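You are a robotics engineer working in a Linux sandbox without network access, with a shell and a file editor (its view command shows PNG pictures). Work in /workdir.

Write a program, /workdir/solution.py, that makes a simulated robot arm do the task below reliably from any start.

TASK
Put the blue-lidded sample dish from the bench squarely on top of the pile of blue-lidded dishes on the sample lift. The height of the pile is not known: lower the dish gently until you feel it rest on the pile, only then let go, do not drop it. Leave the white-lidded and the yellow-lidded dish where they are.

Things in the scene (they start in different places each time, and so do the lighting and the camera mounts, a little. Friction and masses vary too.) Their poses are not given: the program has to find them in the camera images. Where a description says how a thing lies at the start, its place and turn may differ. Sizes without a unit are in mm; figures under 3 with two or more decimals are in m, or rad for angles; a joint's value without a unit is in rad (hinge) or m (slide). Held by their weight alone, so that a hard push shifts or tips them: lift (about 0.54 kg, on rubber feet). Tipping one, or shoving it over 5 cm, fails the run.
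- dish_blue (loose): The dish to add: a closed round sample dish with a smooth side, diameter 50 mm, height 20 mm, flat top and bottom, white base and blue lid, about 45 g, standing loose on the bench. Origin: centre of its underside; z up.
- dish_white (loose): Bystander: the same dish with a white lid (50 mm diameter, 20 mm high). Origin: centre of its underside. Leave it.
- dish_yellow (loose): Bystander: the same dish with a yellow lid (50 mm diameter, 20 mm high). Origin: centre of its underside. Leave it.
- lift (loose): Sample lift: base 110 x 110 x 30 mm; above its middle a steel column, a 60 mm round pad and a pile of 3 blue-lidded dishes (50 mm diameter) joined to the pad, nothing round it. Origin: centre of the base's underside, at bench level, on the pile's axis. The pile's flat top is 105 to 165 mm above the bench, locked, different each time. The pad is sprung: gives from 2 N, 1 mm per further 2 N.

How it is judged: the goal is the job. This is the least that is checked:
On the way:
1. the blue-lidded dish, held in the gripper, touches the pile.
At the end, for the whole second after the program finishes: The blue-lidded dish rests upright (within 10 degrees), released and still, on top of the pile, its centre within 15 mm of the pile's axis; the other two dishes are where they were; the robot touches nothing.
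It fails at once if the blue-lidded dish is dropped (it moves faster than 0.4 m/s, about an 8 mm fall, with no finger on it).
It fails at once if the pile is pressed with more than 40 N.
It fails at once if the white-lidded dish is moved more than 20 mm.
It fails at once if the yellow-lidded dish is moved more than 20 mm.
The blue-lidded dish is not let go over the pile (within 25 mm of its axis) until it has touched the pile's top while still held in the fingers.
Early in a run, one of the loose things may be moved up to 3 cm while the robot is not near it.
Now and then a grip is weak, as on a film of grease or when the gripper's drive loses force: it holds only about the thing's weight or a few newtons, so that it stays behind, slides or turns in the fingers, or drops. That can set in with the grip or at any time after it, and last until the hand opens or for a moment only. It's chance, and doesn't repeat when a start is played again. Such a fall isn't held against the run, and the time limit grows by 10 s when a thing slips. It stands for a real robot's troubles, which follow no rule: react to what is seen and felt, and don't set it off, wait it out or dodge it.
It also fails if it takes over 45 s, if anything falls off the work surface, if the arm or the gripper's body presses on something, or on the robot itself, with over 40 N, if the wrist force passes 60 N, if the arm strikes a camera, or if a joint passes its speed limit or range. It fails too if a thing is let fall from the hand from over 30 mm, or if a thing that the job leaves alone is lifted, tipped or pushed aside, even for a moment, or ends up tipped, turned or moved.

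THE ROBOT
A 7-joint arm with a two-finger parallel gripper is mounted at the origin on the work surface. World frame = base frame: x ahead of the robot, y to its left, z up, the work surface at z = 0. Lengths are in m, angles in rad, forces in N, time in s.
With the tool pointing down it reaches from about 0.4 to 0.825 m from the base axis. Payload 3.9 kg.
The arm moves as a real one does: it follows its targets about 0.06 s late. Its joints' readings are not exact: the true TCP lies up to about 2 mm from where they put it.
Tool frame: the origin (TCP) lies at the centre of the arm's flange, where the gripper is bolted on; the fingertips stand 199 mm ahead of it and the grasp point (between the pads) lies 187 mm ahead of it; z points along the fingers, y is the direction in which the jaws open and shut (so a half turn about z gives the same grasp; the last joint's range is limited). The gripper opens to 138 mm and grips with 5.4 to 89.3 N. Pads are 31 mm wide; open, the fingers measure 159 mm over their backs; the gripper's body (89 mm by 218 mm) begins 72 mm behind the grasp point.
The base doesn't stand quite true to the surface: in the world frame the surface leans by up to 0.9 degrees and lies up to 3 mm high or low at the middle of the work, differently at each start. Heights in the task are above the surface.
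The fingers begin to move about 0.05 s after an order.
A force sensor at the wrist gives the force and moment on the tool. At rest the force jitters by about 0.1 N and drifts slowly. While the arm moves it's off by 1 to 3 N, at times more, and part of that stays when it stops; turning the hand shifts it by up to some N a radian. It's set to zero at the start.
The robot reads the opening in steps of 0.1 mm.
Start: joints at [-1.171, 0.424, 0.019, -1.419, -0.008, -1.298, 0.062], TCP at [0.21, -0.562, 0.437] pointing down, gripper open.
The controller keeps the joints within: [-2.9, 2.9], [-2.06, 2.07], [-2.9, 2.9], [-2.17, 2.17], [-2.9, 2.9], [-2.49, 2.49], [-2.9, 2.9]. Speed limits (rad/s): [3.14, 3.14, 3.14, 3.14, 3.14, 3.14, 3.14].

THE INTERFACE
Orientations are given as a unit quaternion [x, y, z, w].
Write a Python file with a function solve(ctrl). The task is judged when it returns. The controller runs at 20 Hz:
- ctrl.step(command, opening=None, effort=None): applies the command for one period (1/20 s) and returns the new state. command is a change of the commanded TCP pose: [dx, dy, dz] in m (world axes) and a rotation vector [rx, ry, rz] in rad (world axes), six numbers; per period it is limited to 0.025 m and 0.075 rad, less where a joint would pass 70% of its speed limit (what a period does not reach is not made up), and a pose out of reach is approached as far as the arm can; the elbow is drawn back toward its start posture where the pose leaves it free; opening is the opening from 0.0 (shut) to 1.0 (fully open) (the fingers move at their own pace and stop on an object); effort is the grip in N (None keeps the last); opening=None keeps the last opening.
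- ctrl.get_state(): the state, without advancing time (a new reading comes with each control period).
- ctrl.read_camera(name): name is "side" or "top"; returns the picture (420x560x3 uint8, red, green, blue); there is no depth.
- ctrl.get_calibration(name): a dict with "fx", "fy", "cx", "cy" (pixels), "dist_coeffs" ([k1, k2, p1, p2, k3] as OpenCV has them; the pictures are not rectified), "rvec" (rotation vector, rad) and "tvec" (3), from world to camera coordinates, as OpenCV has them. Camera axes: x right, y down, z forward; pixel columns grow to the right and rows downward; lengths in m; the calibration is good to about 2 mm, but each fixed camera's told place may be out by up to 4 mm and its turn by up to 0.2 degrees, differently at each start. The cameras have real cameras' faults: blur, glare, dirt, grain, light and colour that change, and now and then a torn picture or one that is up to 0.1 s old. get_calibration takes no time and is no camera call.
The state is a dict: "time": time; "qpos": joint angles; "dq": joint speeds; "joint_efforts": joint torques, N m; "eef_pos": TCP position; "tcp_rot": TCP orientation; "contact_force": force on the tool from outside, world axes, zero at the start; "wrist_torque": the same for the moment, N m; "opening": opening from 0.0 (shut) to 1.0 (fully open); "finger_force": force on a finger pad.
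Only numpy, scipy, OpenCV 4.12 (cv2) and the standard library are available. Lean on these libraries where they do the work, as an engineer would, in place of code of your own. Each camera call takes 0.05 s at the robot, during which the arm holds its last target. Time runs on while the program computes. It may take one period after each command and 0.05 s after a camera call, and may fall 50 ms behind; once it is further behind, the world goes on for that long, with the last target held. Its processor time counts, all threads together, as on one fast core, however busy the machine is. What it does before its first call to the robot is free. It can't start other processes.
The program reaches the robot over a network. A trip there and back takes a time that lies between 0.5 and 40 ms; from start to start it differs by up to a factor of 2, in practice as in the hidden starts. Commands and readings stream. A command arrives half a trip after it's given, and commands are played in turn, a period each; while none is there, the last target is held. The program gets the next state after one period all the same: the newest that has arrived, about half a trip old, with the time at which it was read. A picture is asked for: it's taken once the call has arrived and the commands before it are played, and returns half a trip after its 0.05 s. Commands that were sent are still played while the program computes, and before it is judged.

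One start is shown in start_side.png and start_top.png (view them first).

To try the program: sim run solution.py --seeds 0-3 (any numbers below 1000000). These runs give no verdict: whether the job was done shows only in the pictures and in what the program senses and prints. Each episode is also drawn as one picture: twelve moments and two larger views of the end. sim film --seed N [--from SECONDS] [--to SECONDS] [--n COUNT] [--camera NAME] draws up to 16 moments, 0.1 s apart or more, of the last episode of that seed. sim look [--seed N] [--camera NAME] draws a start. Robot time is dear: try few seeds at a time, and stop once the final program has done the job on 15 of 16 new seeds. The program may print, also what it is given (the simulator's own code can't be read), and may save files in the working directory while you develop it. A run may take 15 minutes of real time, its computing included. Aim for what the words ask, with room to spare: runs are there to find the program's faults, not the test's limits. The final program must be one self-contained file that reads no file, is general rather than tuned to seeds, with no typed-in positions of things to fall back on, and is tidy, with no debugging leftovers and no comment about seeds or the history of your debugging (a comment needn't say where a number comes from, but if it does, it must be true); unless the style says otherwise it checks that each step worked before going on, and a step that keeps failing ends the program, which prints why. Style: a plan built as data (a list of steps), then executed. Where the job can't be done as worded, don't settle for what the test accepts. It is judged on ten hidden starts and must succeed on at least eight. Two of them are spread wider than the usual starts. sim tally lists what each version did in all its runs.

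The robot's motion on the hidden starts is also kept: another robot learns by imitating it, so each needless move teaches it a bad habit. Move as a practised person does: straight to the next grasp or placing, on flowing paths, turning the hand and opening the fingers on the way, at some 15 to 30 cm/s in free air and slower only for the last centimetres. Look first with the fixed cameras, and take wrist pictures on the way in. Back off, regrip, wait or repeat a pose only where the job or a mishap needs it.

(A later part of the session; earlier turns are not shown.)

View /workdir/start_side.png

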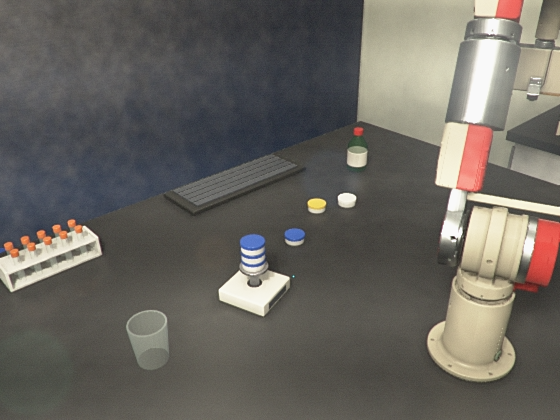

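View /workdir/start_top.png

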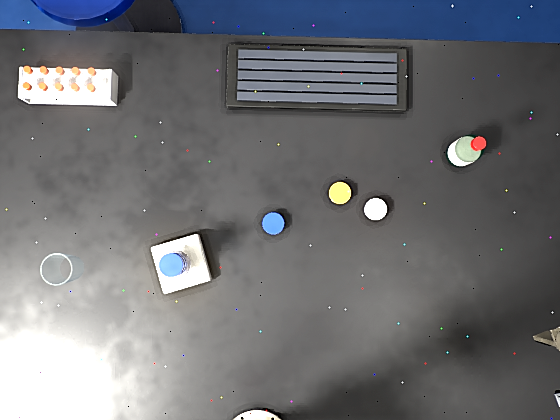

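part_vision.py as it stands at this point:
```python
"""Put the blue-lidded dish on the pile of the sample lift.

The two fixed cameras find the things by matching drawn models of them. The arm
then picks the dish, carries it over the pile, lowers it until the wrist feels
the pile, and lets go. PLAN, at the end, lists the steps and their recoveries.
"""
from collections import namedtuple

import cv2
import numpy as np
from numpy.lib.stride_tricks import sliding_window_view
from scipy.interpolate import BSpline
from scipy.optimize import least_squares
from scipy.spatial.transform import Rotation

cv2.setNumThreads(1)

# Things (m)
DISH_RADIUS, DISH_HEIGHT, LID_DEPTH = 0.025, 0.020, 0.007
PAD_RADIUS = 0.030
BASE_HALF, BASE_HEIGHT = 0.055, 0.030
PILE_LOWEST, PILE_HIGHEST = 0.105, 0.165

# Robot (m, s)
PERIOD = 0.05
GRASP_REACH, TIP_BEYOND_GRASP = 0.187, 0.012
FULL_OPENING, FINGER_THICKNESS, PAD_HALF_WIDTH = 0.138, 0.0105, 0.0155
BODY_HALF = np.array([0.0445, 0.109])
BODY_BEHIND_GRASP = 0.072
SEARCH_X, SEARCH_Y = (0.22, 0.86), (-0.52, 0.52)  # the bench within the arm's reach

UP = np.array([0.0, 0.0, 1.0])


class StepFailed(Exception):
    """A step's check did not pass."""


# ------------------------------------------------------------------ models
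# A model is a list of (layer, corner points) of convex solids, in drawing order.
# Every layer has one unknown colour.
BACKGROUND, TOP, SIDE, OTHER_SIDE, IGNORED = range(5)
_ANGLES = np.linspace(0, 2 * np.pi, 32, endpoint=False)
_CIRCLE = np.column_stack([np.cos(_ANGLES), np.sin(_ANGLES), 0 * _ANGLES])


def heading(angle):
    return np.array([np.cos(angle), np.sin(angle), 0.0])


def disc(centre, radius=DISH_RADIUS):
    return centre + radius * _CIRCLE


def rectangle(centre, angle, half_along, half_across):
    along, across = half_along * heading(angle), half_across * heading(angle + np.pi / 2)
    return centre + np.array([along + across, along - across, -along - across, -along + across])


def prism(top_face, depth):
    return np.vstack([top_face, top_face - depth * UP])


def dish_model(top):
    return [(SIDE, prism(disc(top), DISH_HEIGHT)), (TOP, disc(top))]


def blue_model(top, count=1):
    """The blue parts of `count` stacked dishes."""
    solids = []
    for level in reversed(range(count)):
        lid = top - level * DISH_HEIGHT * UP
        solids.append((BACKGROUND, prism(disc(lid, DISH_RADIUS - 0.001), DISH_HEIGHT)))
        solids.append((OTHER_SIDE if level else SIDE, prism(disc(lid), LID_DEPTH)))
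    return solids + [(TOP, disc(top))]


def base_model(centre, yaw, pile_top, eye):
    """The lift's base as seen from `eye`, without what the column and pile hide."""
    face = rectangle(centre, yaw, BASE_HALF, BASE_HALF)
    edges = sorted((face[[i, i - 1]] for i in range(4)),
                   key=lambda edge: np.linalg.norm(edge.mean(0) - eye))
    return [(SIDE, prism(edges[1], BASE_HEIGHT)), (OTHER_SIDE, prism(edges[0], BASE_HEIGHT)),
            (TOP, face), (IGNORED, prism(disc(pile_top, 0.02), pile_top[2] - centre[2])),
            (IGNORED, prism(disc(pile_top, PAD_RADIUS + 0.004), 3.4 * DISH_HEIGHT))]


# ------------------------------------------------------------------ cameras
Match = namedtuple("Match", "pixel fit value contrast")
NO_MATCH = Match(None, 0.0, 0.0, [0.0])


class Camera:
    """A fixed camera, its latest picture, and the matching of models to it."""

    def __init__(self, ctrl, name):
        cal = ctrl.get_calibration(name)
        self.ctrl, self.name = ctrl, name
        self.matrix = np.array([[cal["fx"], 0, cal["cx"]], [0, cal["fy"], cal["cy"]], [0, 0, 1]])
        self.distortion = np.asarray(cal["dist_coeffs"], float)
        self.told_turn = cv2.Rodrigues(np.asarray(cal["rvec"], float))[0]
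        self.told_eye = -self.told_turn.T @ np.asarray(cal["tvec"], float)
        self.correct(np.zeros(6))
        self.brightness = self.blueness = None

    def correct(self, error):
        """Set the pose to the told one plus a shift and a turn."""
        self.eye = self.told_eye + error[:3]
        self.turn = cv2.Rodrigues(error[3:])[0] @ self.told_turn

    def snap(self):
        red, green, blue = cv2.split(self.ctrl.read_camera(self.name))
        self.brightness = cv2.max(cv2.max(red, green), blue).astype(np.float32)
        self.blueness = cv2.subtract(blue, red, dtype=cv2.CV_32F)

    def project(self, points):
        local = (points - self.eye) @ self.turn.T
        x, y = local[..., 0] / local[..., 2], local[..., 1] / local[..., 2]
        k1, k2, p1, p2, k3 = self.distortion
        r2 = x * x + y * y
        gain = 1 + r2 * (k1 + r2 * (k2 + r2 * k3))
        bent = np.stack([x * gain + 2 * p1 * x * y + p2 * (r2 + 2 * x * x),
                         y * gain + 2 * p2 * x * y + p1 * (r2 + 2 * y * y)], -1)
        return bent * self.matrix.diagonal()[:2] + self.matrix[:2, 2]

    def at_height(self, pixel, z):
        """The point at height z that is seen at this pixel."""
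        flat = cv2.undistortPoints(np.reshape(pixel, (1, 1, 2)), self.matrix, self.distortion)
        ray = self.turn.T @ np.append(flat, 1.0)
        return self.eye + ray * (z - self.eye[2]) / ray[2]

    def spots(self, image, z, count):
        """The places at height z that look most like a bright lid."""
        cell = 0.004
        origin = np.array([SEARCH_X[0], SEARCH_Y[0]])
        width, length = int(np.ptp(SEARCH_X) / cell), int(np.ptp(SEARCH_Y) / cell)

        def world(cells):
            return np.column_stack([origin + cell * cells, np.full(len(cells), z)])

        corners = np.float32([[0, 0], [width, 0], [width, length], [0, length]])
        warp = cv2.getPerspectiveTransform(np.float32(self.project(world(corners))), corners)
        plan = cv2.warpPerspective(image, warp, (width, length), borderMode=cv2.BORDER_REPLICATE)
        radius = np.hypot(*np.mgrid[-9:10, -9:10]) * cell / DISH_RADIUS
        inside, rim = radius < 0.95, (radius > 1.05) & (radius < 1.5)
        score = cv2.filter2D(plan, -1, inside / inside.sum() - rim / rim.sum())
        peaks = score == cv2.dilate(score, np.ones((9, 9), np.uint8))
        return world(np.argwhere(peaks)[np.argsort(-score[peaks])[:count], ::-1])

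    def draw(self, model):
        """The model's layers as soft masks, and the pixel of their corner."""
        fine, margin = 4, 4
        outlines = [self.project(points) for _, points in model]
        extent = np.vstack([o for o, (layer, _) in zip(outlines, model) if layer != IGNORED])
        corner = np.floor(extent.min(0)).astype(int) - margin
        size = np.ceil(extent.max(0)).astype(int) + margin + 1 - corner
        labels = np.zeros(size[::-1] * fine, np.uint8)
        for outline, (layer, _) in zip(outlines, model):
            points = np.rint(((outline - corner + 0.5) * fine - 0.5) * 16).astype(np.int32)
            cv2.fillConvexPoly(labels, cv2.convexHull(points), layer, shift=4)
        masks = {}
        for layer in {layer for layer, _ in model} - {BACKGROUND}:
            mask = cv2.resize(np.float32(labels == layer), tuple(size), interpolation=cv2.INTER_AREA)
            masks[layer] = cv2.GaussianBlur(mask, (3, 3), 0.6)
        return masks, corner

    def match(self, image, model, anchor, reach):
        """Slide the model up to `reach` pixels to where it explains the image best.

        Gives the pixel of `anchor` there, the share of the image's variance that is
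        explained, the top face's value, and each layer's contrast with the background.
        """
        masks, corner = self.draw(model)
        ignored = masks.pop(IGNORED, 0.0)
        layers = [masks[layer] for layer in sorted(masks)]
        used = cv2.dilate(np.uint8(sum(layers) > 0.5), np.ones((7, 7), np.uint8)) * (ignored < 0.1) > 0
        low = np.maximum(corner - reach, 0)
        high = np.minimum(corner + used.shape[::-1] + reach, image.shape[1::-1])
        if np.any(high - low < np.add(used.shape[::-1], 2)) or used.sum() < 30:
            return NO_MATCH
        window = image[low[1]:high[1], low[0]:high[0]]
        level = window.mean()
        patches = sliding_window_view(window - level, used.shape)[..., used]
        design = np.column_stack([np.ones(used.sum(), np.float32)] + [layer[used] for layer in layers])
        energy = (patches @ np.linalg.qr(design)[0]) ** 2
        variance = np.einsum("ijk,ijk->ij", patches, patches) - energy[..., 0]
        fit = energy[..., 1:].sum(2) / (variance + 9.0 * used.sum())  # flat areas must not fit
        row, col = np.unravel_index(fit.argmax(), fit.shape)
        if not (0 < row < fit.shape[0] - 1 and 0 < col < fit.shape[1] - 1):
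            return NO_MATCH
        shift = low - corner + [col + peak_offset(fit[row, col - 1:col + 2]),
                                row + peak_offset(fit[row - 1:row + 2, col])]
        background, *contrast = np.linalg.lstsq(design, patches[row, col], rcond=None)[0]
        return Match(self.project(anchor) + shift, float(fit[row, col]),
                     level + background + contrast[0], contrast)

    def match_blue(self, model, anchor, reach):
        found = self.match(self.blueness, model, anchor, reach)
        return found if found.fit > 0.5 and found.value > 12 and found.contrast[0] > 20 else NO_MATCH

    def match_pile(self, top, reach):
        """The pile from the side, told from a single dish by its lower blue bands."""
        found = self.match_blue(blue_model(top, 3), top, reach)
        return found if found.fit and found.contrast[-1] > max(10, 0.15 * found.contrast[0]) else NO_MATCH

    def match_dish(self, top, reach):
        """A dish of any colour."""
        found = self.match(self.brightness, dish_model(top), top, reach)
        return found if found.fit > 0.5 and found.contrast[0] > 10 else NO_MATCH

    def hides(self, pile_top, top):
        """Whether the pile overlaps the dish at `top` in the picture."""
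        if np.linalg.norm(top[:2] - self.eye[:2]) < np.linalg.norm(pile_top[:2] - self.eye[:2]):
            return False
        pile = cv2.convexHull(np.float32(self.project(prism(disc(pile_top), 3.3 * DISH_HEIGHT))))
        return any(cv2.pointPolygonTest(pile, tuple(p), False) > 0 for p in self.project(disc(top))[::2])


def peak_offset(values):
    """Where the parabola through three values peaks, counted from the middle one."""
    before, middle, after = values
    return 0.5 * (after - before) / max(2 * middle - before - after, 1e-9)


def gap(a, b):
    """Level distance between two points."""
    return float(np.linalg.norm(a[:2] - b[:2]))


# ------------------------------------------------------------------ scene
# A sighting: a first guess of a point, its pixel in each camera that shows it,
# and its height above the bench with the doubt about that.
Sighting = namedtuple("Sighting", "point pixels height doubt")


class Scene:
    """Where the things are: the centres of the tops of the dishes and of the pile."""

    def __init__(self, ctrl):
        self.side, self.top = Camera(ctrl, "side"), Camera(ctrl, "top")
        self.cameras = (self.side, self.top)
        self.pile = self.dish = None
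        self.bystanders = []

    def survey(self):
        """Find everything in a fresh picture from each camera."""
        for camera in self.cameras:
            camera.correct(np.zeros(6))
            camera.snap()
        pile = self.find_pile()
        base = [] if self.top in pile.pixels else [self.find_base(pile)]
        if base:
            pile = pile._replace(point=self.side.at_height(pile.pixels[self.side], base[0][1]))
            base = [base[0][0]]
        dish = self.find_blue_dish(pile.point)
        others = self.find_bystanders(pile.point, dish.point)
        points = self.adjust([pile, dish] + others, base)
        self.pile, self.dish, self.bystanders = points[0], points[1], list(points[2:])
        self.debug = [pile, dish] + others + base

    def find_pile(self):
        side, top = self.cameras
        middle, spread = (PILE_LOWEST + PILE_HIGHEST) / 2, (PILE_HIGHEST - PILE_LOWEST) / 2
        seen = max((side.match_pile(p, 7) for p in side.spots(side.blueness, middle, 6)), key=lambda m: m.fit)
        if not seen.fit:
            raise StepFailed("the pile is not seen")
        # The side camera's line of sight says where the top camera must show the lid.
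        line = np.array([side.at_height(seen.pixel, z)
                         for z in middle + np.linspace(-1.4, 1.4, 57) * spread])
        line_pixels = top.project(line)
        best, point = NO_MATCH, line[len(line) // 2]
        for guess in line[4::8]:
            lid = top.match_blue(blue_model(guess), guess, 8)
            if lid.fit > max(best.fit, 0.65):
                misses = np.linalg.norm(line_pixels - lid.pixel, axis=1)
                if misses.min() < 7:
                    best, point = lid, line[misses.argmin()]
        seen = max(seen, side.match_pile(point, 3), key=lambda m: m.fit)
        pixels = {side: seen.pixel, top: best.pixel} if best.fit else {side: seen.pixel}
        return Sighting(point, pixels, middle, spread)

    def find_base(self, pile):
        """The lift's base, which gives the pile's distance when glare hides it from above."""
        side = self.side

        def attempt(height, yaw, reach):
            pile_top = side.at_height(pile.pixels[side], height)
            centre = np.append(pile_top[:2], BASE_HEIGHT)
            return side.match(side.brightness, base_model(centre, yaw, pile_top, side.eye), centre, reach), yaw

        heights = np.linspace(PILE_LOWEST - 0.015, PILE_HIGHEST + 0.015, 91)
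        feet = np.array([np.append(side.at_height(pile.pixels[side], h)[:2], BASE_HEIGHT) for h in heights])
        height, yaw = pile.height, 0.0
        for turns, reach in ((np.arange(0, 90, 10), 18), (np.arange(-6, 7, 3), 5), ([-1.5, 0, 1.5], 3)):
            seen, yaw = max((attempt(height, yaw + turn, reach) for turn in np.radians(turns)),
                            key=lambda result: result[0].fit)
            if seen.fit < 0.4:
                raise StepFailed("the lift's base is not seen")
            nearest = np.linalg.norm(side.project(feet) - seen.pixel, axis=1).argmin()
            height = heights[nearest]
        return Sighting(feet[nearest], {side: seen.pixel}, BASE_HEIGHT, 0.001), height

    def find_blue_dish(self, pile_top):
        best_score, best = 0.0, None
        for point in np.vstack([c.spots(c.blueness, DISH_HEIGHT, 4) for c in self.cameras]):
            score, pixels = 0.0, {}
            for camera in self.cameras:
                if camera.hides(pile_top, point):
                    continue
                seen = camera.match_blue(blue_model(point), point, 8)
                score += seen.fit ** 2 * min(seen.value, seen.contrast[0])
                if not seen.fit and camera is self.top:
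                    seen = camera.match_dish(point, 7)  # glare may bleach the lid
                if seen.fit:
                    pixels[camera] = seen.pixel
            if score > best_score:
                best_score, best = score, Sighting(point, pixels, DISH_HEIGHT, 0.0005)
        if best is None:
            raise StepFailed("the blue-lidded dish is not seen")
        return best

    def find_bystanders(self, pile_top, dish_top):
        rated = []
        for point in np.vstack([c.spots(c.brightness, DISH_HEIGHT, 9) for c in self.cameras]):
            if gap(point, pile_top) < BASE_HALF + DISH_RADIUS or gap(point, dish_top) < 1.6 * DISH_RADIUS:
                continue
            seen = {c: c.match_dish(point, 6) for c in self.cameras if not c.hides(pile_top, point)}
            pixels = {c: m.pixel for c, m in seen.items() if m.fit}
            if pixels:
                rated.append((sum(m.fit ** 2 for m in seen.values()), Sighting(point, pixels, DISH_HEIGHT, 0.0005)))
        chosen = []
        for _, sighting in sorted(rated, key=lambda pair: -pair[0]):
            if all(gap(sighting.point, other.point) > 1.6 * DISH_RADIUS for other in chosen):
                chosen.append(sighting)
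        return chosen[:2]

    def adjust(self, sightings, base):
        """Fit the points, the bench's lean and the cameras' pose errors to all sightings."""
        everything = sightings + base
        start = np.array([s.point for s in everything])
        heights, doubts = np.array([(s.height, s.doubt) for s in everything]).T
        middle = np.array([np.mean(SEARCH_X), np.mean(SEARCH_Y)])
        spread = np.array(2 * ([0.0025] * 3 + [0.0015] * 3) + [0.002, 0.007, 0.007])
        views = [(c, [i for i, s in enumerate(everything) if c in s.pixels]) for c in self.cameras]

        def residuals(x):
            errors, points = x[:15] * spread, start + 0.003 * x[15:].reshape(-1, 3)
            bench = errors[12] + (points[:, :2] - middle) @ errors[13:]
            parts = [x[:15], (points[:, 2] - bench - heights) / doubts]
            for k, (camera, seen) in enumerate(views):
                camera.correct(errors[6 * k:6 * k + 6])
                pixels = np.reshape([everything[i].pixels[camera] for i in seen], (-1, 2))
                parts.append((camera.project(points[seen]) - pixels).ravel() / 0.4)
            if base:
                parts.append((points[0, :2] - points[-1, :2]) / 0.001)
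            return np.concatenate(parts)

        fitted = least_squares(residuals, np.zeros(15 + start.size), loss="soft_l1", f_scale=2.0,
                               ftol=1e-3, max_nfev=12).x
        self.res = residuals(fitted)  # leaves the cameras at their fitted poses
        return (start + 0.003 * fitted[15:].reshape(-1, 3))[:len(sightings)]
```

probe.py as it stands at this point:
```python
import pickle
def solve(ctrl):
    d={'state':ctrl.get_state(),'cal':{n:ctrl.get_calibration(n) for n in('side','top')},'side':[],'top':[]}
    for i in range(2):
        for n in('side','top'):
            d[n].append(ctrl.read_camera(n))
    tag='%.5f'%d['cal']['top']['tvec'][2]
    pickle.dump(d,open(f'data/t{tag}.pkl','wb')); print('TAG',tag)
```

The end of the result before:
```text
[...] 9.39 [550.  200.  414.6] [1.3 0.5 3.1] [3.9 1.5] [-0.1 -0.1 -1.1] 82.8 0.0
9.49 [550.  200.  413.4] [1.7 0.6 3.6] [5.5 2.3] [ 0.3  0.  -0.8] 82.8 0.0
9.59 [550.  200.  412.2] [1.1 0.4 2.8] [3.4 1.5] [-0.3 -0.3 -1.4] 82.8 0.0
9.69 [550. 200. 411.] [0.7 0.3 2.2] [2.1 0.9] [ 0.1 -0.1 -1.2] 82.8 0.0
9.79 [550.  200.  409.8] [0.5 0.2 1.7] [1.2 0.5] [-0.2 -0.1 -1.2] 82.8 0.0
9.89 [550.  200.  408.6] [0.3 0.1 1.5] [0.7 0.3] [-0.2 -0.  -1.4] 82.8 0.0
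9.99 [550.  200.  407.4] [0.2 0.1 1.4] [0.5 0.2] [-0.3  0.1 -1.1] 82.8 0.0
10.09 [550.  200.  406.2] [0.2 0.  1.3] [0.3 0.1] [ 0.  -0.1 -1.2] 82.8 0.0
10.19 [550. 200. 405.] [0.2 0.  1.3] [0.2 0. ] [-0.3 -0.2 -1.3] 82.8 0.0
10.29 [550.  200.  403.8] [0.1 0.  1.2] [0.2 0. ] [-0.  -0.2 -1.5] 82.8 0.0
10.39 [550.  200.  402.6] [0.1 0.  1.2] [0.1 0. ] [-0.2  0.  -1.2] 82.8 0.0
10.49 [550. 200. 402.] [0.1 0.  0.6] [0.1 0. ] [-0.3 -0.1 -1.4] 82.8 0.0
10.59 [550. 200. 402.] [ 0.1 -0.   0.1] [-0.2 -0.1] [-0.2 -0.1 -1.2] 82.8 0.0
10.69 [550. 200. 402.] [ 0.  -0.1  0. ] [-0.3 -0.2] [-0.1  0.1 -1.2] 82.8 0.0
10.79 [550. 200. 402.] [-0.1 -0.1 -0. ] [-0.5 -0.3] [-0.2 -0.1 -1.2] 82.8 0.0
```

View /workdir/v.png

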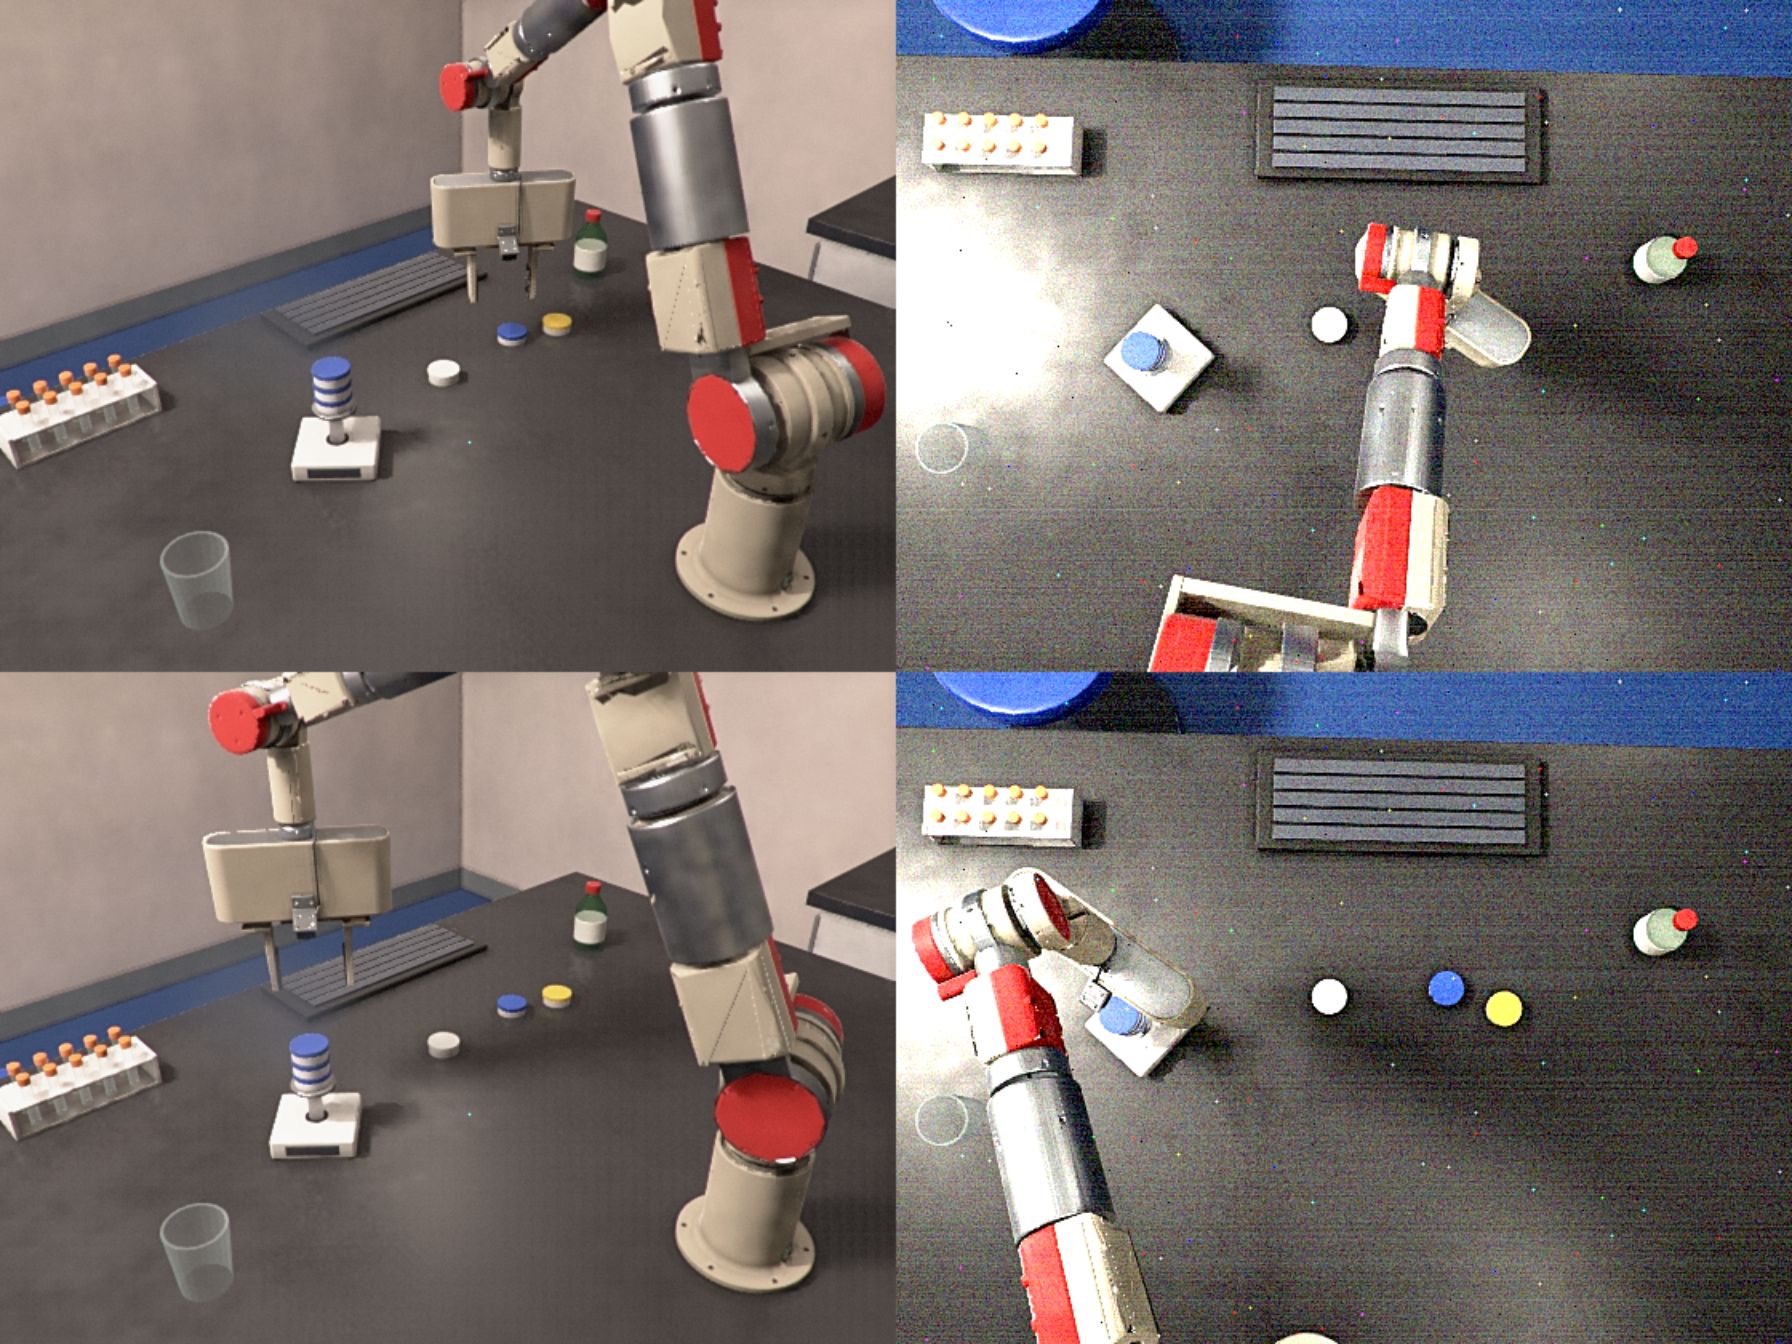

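```bash
cd /workdir; python3 - <<'E'
s=open('part_vision.py').read()
def rep(a,b):
    global s
    assert a in s,a
    s=s.replace(a,b)
rep('''UP = np.array''','''START_TCP = np.array([0.21, -0.562, 0.437])

# Motion (m, s, rad, N)
CRUISE, ACCELERATION, TURN_RATE = 0.27, 0.6, 0.9
LOOK_SPEED, TOUCH_SPEED = 0.05, 0.014
OPENING, GRIP = 0.080, 25.0
TIP_HEIGHT = 0.005  # of the fingertips above the dish's underside
LOOK_GAP = 0.030  # left under the fingertips or the dish at the last look before going down
TOUCH_FORCE, KNOCK_FORCE = 3.0, 12.0
SQUARE_ENOUGH = 0.005

UP = np.array''')
rep('''TOUCH_FORCE, KNOCK''','''TOUCH_FORCE, KNOCK''')
rep('''BODY_BEHIND_GRASP = 0.072
''','')
rep('''reach

START''','''reach
START''')
rep('''# ------------------------------------------------------------------ cameras''','''def finger_model(grasp, jaw, side):
    """One finger of the hand round a dish; it hides what was drawn before it."""
    tip = grasp + side * (DISH_RADIUS + FINGER_THICKNESS / 2) * heading(jaw) - TIP_BEYOND_GRASP * UP
    return [(IGNORED, prism(rectangle(tip + 0.05 * UP, jaw, FINGER_THICKNESS / 2, PAD_HALF_WIDTH), 0.05))]


# ------------------------------------------------------------------ cameras''')
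rep('''        base = [] if self.top in pile.pixels else [self.find_base(pile)]
        if base:
            pile = pile._replace(point=self.side.at_height(pile.pixels[self.side], base[0][1]))
            base = [base[0][0]]
''','''        base = []
        if self.top not in pile.pixels:
            pile, *base = self.find_base(pile)
''')
rep('''        self.debug = [pile, dish] + others + base
''','''
    def follow_moves(self):
        """Update the things from a fresh side picture. Says whether any has moved."""
        side = self.side
        side.snap()
        before = [self.pile, self.dish] + self.bystanders
        self.pile = self.track(self.pile, side.match_pile)
        self.dish = self.track(self.dish, side.match_lid)
        self.bystanders = [self.track(top, side.match_dish) for top in self.bystanders]
        after = [self.pile, self.dish] + self.bystanders
        return any(gap(a, b) > 0 for a, b in zip(before, after))

    def track(self, top, matcher):
        """Where the thing last seen at `top` is now; unchanged unless it's clearly elsewhere."""
        if self.side.hides(self.pile, top):
            return top
        seen = matcher(top, 3)
        if seen.fit < 0.75:
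            seen = matcher(top, np.array([20, 11]))
        if seen.fit < 0.7:
            return top
        now = self.side.at_height(seen.pixel, top[2])
        return now if 0.005 < gap(now, top) < 0.04 else top

    def dish_near(self, top, reach, hand=None):
        """The blue dish's pixel in the side picture, about `top`, between the fingers of `hand`."""
        model = blue_model(top)
        if hand is not None:
            near = np.sign(heading(hand.jaw) @ (self.side.eye - top))
            model = finger_model(hand.position, hand.jaw, -near) + model
            model += finger_model(hand.position, hand.jaw, near)
        return self.side.match_blue(model, top, np.array(reach)).pixel

    def find_fallen_dish(self):
        """The blue dish, on the bench or on the lift's base, once it lies still."""
        last = None
        for _ in range(5):
            for camera in self.cameras:
                camera.snap()
            sighting = self.find_blue_dish(self.pile, (DISH_HEIGHT, DISH_HEIGHT + BASE_HEIGHT))
            camera = self.top if self.top in sighting.pixels else self.side
            top = camera.at_height(sighting.pixels[camera], self.bench(sighting.point) + sighting.height)
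            if last is not None and gap(top, last) < 0.003:
                return top
            last = top
        raise StepFailed("the dish does not come to rest")

    def bench(self, points):
        """The bench's height under the points."""
        middle = np.array([np.mean(SEARCH_X), np.mean(SEARCH_Y)])
        return self.plane[0] + (points[..., :2] - middle) @ self.plane[1:]
''')
rep('''        self.bystanders = []
''','''        self.bystanders = []
        self.plane = np.zeros(3)  # the bench's height and slopes
''')
rep('''        middle = np.array([np.mean(SEARCH_X), np.mean(SEARCH_Y)])
        spread''','''        spread''')
rep('''            bench = errors[12] + (points[:, :2] - middle) @ errors[13:]
            parts = [x[:15], (points[:, 2] - bench - heights) / doubts]''','''            self.plane = errors[12:]
            parts = [x[:15], (points[:, 2] - self.bench(points) - heights) / doubts]''')
rep("self.res = residuals(fitted)  # leaves the cameras at their fitted poses","residuals(fitted)  # leaves the cameras and the bench at their fitted poses")
rep("ftol=1e-3, max_nfev=12","ftol=1e-2, max_nfev=8")
rep('''        return Sighting(feet[nearest], {side: seen.pixel}, BASE_HEIGHT, 0.001), height''','''        return (pile._replace(point=side.at_height(pile.pixels[side], height)),
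                Sighting(feet[nearest], {side: seen.pixel}, BASE_HEIGHT - BASE_BEVEL, 0.001))''')
rep('''"""The lift's base, which gives the pile's distance when glare hides it from above."""''','''"""The pile and the lift's base, which gives the pile's distance if glare hides it from above."""''')
rep("BASE_HALF, BASE_HEIGHT = 0.055, 0.030\n","BASE_HALF, BASE_HEIGHT = 0.055, 0.030\nBASE_BEVEL = 0.0015  # its rounded edges make the top face look this much lower\n")
rep('''    def match_pile(''','''    def match_lid(self, top, reach):
        """A single blue-lidded dish."""
        return self.match_blue(blue_model(top), top, reach)

    def match_pile(''')
rep("top.match_blue(blue_model(guess), guess, 8)","top.match_lid(guess, 8)")
rep("camera.match_blue(blue_model(point), point, 8)","camera.match_lid(point, 8)")
rep('''    def find_blue_dish(self, pile_top):
        best_score, best = 0.0, None
        for point in np.vstack([c.spots(c.blueness, DISH_HEIGHT, 4) for c in self.cameras]):
''','''    def find_blue_dish(self, pile_top, heights=(DISH_HEIGHT,)):
        best_score, best = 0.0, None
        for point in np.vstack([c.spots(c.blueness, z, 4) for c in self.cameras for z in heights]):
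            if point[2] > BASE_HEIGHT and gap(point, pile_top) > 1.3 * BASE_HALF:
                continue
''')
rep("Sighting(point, pixels, DISH_HEIGHT, 0.0005)\n        if best is None","Sighting(point, pixels, point[2], 0.0005)\n        if best is None")
rep('''        if np.linalg.norm(top[:2] - self.eye[:2]) < np.linalg.norm(pile_top[:2] - self.eye[:2]):
            return False
        pile = cv2.convexHull(np.float32(self.project(prism(disc(pile_top), 3.3 * DISH_HEIGHT))))''','''        if top[2] >= pile_top[2]:
            return False
        pile = cv2.convexHull(np.float32(self.project(prism(disc(pile_top), 3.3 * DISH_HEIGHT))))''')
s+='''

# ------------------------------------------------------------------ arm
def timed_path(points, start_speed, end_speed, least_time):
    """One position a period along a smooth curve that rounds the corners of `points`."""
    points = np.array(points)
    degree = min(2, len(points) - 1)
    knots = np.r_[[0.0] * degree, np.linspace(0, 1, len(points) - degree + 1), [1.0] * degree]
    curve = BSpline(knots, points, degree)(np.linspace(0, 1, 150))
    chords = np.diff(curve, axis=0)
    lengths = np.linalg.norm(chords, axis=1) + 1e-9
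    bend = np.linalg.norm(np.diff(chords / lengths[:, None], axis=0), axis=1) / lengths[1:]
    speed = np.r_[start_speed, np.minimum(CRUISE, np.sqrt(1.5 * ACCELERATION / (bend + 1e-6))), end_speed]
    along = np.r_[0, np.cumsum(lengths)]
    gained = 2 * ACCELERATION * along
    squared = np.minimum(np.minimum.accumulate(speed ** 2 - gained) + gained,
                         np.minimum.accumulate((speed ** 2 + gained)[::-1])[::-1] - gained)
    speed = np.sqrt(np.maximum(squared, 1e-8))
    times = np.r_[0, np.cumsum(2 * lengths / (speed[1:] + speed[:-1]))]
    ticks = np.linspace(0, times[-1], 1 + max(1, round(max(times[-1], least_time) / PERIOD)))[1:]
    return np.column_stack([np.interp(ticks, times, axis) for axis in curve.T])


class Arm:
    """The hand, pointing down, commanded by its grasp point and the heading of its jaws."""

    def __init__(self, ctrl):
        self.ctrl = ctrl
        self.state = ctrl.get_state()
        self.target = START_TCP - GRASP_REACH * UP
        if np.linalg.norm(self.target - self.position) > 0.02:
            self.target = self.position
        jaws = Rotation.from_quat(self.state["tcp_rot"]).apply([0, 1, 0])
        self.jaw = np.arctan2(jaws[1], jaws[0])
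        self.speed = 0.0
        self.velocity = np.zeros(3)
        self.fingers = (None, None)

    @property
    def position(self):
        return self.state["eef_pos"] + Rotation.from_quat(self.state["tcp_rot"]).apply(GRASP_REACH * UP)

    @property
    def width(self):
        return self.state["opening"] * FULL_OPENING

    @property
    def force(self):
        return np.asarray(self.state["contact_force"])

    def set_fingers(self, width, effort=GRIP):
        """Takes effect with the next period."""
        self.fingers = (width / FULL_OPENING, effort)

    def tick(self, target=None, jaw=None):
        move = np.zeros(3) if target is None else target - self.target
        turn = 0.0 if jaw is None else jaw - self.jaw
        self.state = self.ctrl.step(np.r_[move, 0, 0, turn], *self.fingers)
        self.target, self.jaw, self.velocity = self.target + move, self.jaw + turn, move / PERIOD

    def wait_for(self, condition, seconds):
        for _ in range(round(seconds / PERIOD)):
            self.tick()
            if condition():
                return True
        return False

    def brake(self):
        for share in (0.75, 0.6, 0.4):
            self.tick(self.target + share * self.velocity * PERIOD)
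        self.velocity = np.zeros(3)

    def follow(self, points, jaw=None, end_speed=0.0, until=lambda: False):
        """Flow along the points, turning on the way. Says whether `until` cut the move short."""
        first_jaw, rest_force = self.jaw, self.force
        turn = 0.0 if jaw is None else jaw - first_jaw
        path = timed_path([self.target] + points, np.linalg.norm(self.velocity), end_speed,
                          1.5 * abs(turn) / TURN_RATE)
        for count, point in enumerate(path, 1):
            share = count / len(path)
            self.tick(point, first_jaw + turn * share ** 2 * (3 - 2 * share))
            if until():
                return True
            if np.linalg.norm(self.force - rest_force) > KNOCK_FORCE:
                self.tick(self.position)
                self.velocity = np.zeros(3)
                raise StepFailed("the hand ran into something")
        if not end_speed:
            self.velocity = np.zeros(3)
        return False


# ------------------------------------------------------------------ job
def level(point, z):
    return np.append(point[:2], z)


def box_gap(offsets, half):
    """Distances of points from an axis-aligned rectangle about the origin."""
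    return np.linalg.norm(np.maximum(np.abs(offsets) - half, 0), axis=-1)


class Job:
    """The steps. Each returns when it has worked and raises StepFailed when it hasn't."""

    def __init__(self, ctrl):
        self.scene, self.arm = Scene(ctrl), Arm(ctrl)
        self.in_hand = None  # the held dish's top, from the grasp point, as the cameras see it
        self.rest_force = 0.0

    # -- helpers
    def grasp_point(self):
        return self.scene.dish + (TIP_HEIGHT + TIP_BEYOND_GRASP - DISH_HEIGHT) * UP

    def seat_point(self):
        """Where the grasp point is when the held dish rests on the pile."""
        return self.scene.pile + DISH_HEIGHT * UP - self.in_hand

    def across_view(self):
        """The level direction at the pile that the side camera measures best."""
        view = self.scene.pile - self.scene.side.eye
        return np.arctan2(view[1], view[0]) + np.pi / 2

    def holding(self):
        return abs(self.arm.width - 2 * DISH_RADIUS) < 0.006

    def choose_jaw(self):
        """A jaw heading that clears the neighbours and leaves the held dish in the side view."""
        scene = self.scene
        preferred = self.across_view()
        preferred -= np.pi * round((preferred - self.arm.jaw) / np.pi)
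        jaws = preferred + np.radians(np.arange(-90, 91, 3))

        def in_hand_frame(point):
            x, y = (point - scene.dish)[:2]
            return np.column_stack([y * np.cos(jaws) - x * np.sin(jaws), x * np.cos(jaws) + y * np.sin(jaws)])

        fingers = np.array([PAD_HALF_WIDTH, OPENING / 2 + FINGER_THICKNESS])
        shortfalls = [0.018 + DISH_RADIUS - box_gap(in_hand_frame(top), fingers) for top in scene.bystanders]
        if scene.dish[2] < scene.pile[2]:
            lift = in_hand_frame(scene.pile)
            shortfalls.append(0.008 + np.sqrt(2) * BASE_HALF - box_gap(lift, fingers))
            shortfalls.append(0.025 + PAD_RADIUS - box_gap(lift, BODY_HALF))
        cost = np.abs(jaws - preferred) + 0.5 * np.abs(jaws - self.arm.jaw)
        cost += sum((np.maximum(short, 0) / 0.004) ** 2 for short in shortfalls)
        return jaws[cost.argmin()]

    def passing_height(self, goal):
        """How high the grasp point must stay on the way to `goal` for the hand to clear the pile."""
        way = np.linspace(self.arm.target, goal, 30)
        near = min(gap(point, self.scene.pile) for point in way) < np.linalg.norm(BODY_HALF) + 0.05
        return self.scene.pile[2] + TIP_BEYOND_GRASP + 0.04 if near else 0.0

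    def sight_held_dish(self):
        """How far the side camera shows the held dish from where it's thought to be.

        Gives the level shift across the view, and the shift along the view or in height
        (one camera can't tell these two apart).
        """
        side, expected = self.scene.side, self.arm.position + self.in_hand
        pixel = self.scene.dish_near(expected, (10, 9), self.arm)
        if pixel is None:
            return None
        shift = side.at_height(pixel, expected[2]) - expected
        across = heading(self.across_view())
        sideways = (shift @ across) * across
        ray = expected - side.eye
        return sideways, shift - sideways, -ray[2] * (shift[:2] @ ray[:2]) / (ray[:2] @ ray[:2])

    # -- the job
    def survey(self):
        self.scene.survey()

    def reach(self):
        """Sweep to just above the dish, turning the hand and setting the fingers on the way."""
        arm, grasp = self.arm, self.grasp_point()
        hover = level(grasp, self.scene.dish[2] + LOOK_GAP + TIP_BEYOND_GRASP)
        way = [hover]
        if gap(arm.target, hover) > 0.045:
            height = max(hover[2] + 0.04, self.passing_height(hover))
            way.insert(0, level(hover, height))
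            if height > hover[2] + 0.04:
                way.insert(1, level(hover, height - 0.04))
            if arm.target[2] < height - 0.01:
                way.insert(0, level(arm.target, height))
        arm.set_fingers(OPENING)
        arm.follow(way, self.choose_jaw(), LOOK_SPEED if len(way) > 1 else 0.0)

    def look_again(self):
        if self.scene.follow_moves():
            if gap(self.arm.target, self.scene.dish) > 0.004 or abs(self.choose_jaw() - self.arm.jaw) > 0.1:
                self.arm.velocity = np.zeros(3)
                raise StepFailed("something has been moved")

    def descend(self):
        """Go down round the dish, stopping early if the fingertips meet the bench."""
        arm, grasp = self.arm, self.grasp_point()
        rest = arm.force[2]
        if arm.follow([grasp], until=lambda: arm.force[2] - rest > 2 * TOUCH_FORCE):
            arm.tick(level(arm.target, arm.position[2] + 0.002))
            arm.velocity = np.zeros(3)
            if arm.position[2] > grasp[2] + 0.008:
                raise StepFailed("a finger landed on something")

    def grip(self):
        arm = self.arm
        arm.set_fingers(0.0)
        arm.wait_for(lambda: arm.state["finger_force"] > 0.6 * GRIP or arm.width < DISH_RADIUS, 0.7)
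        if not self.holding():
            raise StepFailed(f"the fingers closed to {arm.width * 1000:.0f} mm, not on the dish")
        offset = self.scene.dish - arm.position
        jaws = heading(arm.jaw)
        self.in_hand = offset - (offset @ jaws) * jaws  # the jaws centre the dish

    def carry(self):
        """Lift the dish in one arc to just above the pile."""
        arm, seat = self.arm, self.seat_point()
        hover, height = seat + LOOK_GAP * UP, seat[2] + LOOK_GAP + 0.03
        distance = gap(arm.target, seat)
        way = [hover]
        if distance > 2 * DISH_RADIUS:
            keep_out = min(1.0, 0.14 / distance)
            way = [level(arm.target, min(arm.target[2] + 0.06, height - 0.01)),
                   level(seat + keep_out * (arm.target - seat), height), level(seat, height), hover]
        if arm.follow(way, end_speed=LOOK_SPEED if len(way) > 1 else 0.0, until=lambda: not self.holding()):
            arm.brake()
            raise StepFailed("the dish slipped out")

    def aim(self):
        """Line the held dish up with the pile, both seen in one side picture."""
        scene = self.scene
        scene.side.snap()
        scene.pile = scene.track(scene.pile, scene.side.match_pile)
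        seen = self.sight_held_dish()
        if seen is not None:
            sideways, _, rise = seen
            self.in_hand = self.in_hand + sideways + min(rise, 0.0) * UP

    def lower(self):
        """Come down, the last centimetre slowly, until the wrist feels the pile."""
        arm, seat = self.arm, self.seat_point()
        forces = [arm.force[2]]

        def touches(threshold):
            forces.append(arm.force[2])
            self.rest_force = np.median(forces[-14:-4] or forces[:1])
            return arm.force[2] - self.rest_force > threshold or not self.holding()

        near = level(seat, min(seat[2] + 0.008, arm.target[2]))
        way = [level(seat, arm.target[2] - 0.3 * (arm.target[2] - near[2])), near]
        felt = arm.follow(way, end_speed=TOUCH_SPEED, until=lambda: touches(2 * TOUCH_FORCE))
        while self.holding() and arm.target[2] > seat[2] - 0.022:
            if felt:
                arm.tick(level(arm.target, max(arm.target[2], arm.position[2] - 0.0005)))
                arm.tick()
                arm.tick()
                if arm.force[2] - self.rest_force > 0.6 * TOUCH_FORCE and self.holding():
                    return
            arm.tick(arm.target - TOUCH_SPEED * PERIOD * UP)
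            felt = touches(TOUCH_FORCE)
        raise StepFailed("the pile was not felt" if self.holding() else "the dish slipped out")

    def check_seat(self):
        """With the dish on the pile its height is known, so the side picture gives its place."""
        scene, arm = self.scene, self.arm
        scene.side.snap()
        seated = scene.pile + DISH_HEIGHT * UP
        pixel = scene.dish_near(seated, (12, 7), arm)
        if pixel is None:
            return
        top = scene.side.at_height(pixel, seated[2])
        self.in_hand = top - arm.position
        if gap(top, seated) > SQUARE_ENOUGH:
            raise StepFailed(f"the dish sits {gap(top, seated) * 1000:.0f} mm off the pile's axis")

    def release(self):
        arm = self.arm
        arm.set_fingers(OPENING)
        if not arm.wait_for(lambda: arm.width > 2 * DISH_RADIUS + 0.012, 1.0):
            raise StepFailed("the fingers did not open")
        arm.follow([arm.target + (DISH_HEIGHT + LOOK_GAP) * UP])

    def confirm(self):
        scene = self.scene
        scene.side.snap()
        top = self.dish_on_pile()
        if top is None:
            raise StepFailed("the dish is not seen on the pile")
        print(f"The dish is on the pile, about {gap(top, scene.pile) * 1000:.1f} mm from its axis.")

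    def dish_on_pile(self):
        seated = self.scene.pile + DISH_HEIGHT * UP
        pixel = self.scene.dish_near(seated, (12, 6))
        return None if pixel is None else self.scene.side.at_height(pixel, seated[2])

    # -- recoveries
    def ease_off(self):
        """Lift the dish clear of the pile, so that it can be set down afresh."""
        self.arm.follow([level(self.arm.target, self.seat_point()[2] + 0.01)])

    def find_again(self):
        """Open the empty hand and find the dish, moving out of the cameras' way only if need be."""
        scene, arm = self.scene, self.arm
        over_pile = gap(arm.target, scene.pile) < 2 * DISH_RADIUS
        below = scene.pile[2] + DISH_HEIGHT if over_pile else scene.dish[2]
        arm.set_fingers(OPENING)
        arm.wait_for(lambda: arm.width > 2 * DISH_RADIUS + 0.012, 0.5)
        arm.follow([level(arm.target, max(arm.target[2], below + LOOK_GAP + TIP_BEYOND_GRASP + 0.01))])
        scene.side.snap()
        if over_pile:
            top = self.dish_on_pile()
        else:
            pixel = scene.dish_near(scene.dish, (12, 7))
            top = None if pixel is None else scene.side.at_height(pixel, scene.dish[2])
        if top is None:
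            aside = 0.5 * heading(max(np.arctan2(arm.target[1], arm.target[0]) - 0.7, -1.2))
            height = max(arm.target[2], PILE_HIGHEST + 0.05)
            arm.follow([level(arm.target, height), level(aside, height)])
            top = scene.find_fallen_dish()
        scene.dish = top


# ------------------------------------------------------------------ plan
# A step: its name, what it does, the step after it, and the step after a failure.
Step = namedtuple("Step", "name action then otherwise")
PLAN = [
    Step("survey", Job.survey, "reach", "survey"),
    Step("reach", Job.reach, "look again", "find again"),
    Step("look again", Job.look_again, "descend", "reach"),
    Step("descend", Job.descend, "grip", "find again"),
    Step("grip", Job.grip, "carry", "find again"),
    Step("carry", Job.carry, "aim", "find again"),
    Step("aim", Job.aim, "lower", "find again"),
    Step("lower", Job.lower, "check seat", "find again"),
    Step("check seat", Job.check_seat, "release", "ease off"),
    Step("release", Job.release, "confirm", "release"),
    Step("confirm", Job.confirm, None, "find again"),
    Step("ease off", Job.ease_off, "lower", "find again"),
    Step("find again", Job.find_again, "reach", "find again"),
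]
TRIES = 4


def solve(ctrl):
    job = Job(ctrl)
    steps = {step.name: step for step in PLAN}
    failures = dict.fromkeys(steps, 0)
    step = PLAN[0]
    while step:
        try:
            step.action(job)
            step = steps.get(step.then)
        except StepFailed as reason:
            failures[step.name] += 1
            print(f"{step.name}: {reason}")
            if failures[step.name] == TRIES:
                print(f"Giving up: '{step.name}' failed {TRIES} times.")
                return
            step = steps[step.otherwise]
'''
rep("        self.speed = 0.0\n","")
open('solution.py','w').write(s)
E
cat > tail.py <<'E'

_solve=solve
def solve(ctrl):
    import pickle,time
    np.set_printoptions(precision=1,suppress=True,linewidth=200)
    L={'log':[],'ims':[],'cal':{n:ctrl.get_calibration(n) for n in('side','top')},'ev':[]}
    cur=['']
    class W:
        get_state=staticmethod(ctrl.get_state);get_calibration=staticmethod(ctrl.get_calibration)
        def step(s,c,o=None,e=None):
            r=ctrl.step(c,o,e);L['log'].append((cur[0],np.array(c),r));return r
        def read_camera(s,n):
            r=ctrl.read_camera(n);L['ims'].append((cur[0],n,r));return r
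    def wrap(st):
        def f(j):
            cur[0]=st.name;old=j.in_hand
            try: st.action(j)
            finally:
                sc=j.scene;x=''
                if st.name in('survey','look again','find again') and sc.pile is not None: x=f'pile {sc.pile*1e3} dish {sc.dish*1e3} by {[np.round(b[:2]*1e3).tolist() for b in sc.bystanders]}'
                if st.name=='reach': x=f'jaw {np.degrees(j.arm.jaw):.0f}'
                if st.name in('grip','aim','check seat') and j.in_hand is not None: x=f'inhand {j.in_hand*1e3} w {j.arm.width*1e3:.1f} ff {j.arm.state["finger_force"]:.1f}'
                if st.name=='lower': x=f'pos-seat {(j.arm.position-j.seat_point())*1e3} F {j.arm.force[2]-j.rest_force:.1f}'
                L['ev'].append((st.name,j.arm.state['time'],sc.pile,sc.dish,j.in_hand,j.arm.position,j.arm.jaw))
                if x: print(f"  {j.arm.state['time']:.2f} {st.name} {x}")
        return st._replace(action=f)
    PLAN[:]=[wrap(s) for s in PLAN]
    try:_solve(W())
    finally:
        print('  end',ctrl.get_state()['time'])
        tag='%.5f'%L['cal']['top']['tvec'][2]
        pickle.dump(L,open(f'data/t{tag}.pkl','wb'));print('TAG',tag)
E
cat > dev.sh <<'E'
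cat solution.py $2 tail.py > dev.py
sim run dev.py --seeds $1 | awk '/^seed/{s=$2; sub(":","",s)} /TAG/{system("mv data/t"$2".pkl data/r"s".pkl");next} /printed:|drawn/{next} {sub(/peaks.*: \{/,"{");print}'
E
sh dev.sh 0-2
```

```text
seed 0: ran (9.3 s, 0.05 s of it while the program computed)
  {'wrist_N': 3.48, 'joint_speed': 0.17}
      0.00 survey pile [592.4 211.7 139.9] dish [ 574.  -114.    18.9] by [[546.0, -254.0], [568.0, -30.0]]
      2.85 reach jaw -128
      2.85 look again pile [592.4 211.7 139.9] dish [ 574.  -114.    18.9] by [[546.0, -254.0], [568.0, -30.0]]
      3.63 grip inhand [-0.6  0.5  2.2] w 49.7 ff 25.0
      5.58 aim inhand [ 1.8  4.7 -0.2] w 49.7 ff 25.0
      7.02 lower pos-seat [ 0.   0.6 -3.6] F 4.8
      7.02 check seat inhand [-0.4  4.   3.4] w 49.7 ff 25.0
    The dish is on the pile, about 2.6 mm from its axis.
      end 7.9833
seed 1: ran (9.45 s, 0.07 s of it while the program computed)
  {'wrist_N': 4.74, 'joint_speed': 0.18}
      0.00 survey pile [534.5 265.6 119.5] dish [ 511.  -330.3   19.9] by [[567.0, -191.0], [540.0, -8.0]]
      2.16 reach jaw -119
      2.16 look again pile [534.5 265.6 119.5] dish [ 511.  -330.3   19.9] by [[567.0, -191.0], [540.0, -8.0]]
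      2.94 grip inhand [-1.1  0.6  2.2] w 49.6 ff 25.0
      5.74 aim inhand [ 0.3  3.2 -0.1] w 49.6 ff 25.0
      7.17 lower pos-seat [ 0.2  0.  -3.8] F 4.2
      7.17 check seat inhand [-2.5  3.5  3.7] w 49.6 ff 25.0
    The dish is on the pile, about 1.8 mm from its axis.
      end 8.1333
seed 2: ran (11.77 s)
  {'wrist_N': 5.51, 'joint_speed': 0.17}
      0.00 survey pile [502.7 218.3 148. ] dish [ 571.1 -188.3   18.6] by [[544.0, -272.0], [556.0, -19.0]]
      2.59 reach jaw -146
      2.59 look again pile [512.8 245.5 148. ] dish [ 571.1 -188.3   18.6] by [[544.0, -272.0], [556.0, -19.0]]
      3.38 grip inhand [-0.4  0.6  2.2] w 49.6 ff 25.0
      5.67 aim inhand [ 3.3  7.1 -4. ] w 49.6 ff 25.0
      8.11 lower pos-seat [  0.3  -0.1 -14. ] F 4.8
      8.11 check seat inhand [-1.8 10.3 10. ] w 49.7 ff 25.0
    check seat: the dish sits 6 mm off the pile's axis
      9.49 lower pos-seat [1.6 1.8 1.8] F 4.3
      9.49 check seat inhand [-1.3  9.5  8.2] w 49.7 ff 27.2
    The dish is on the pile, about 8.1 mm from its axis.
      end 10.4583
3 run
```

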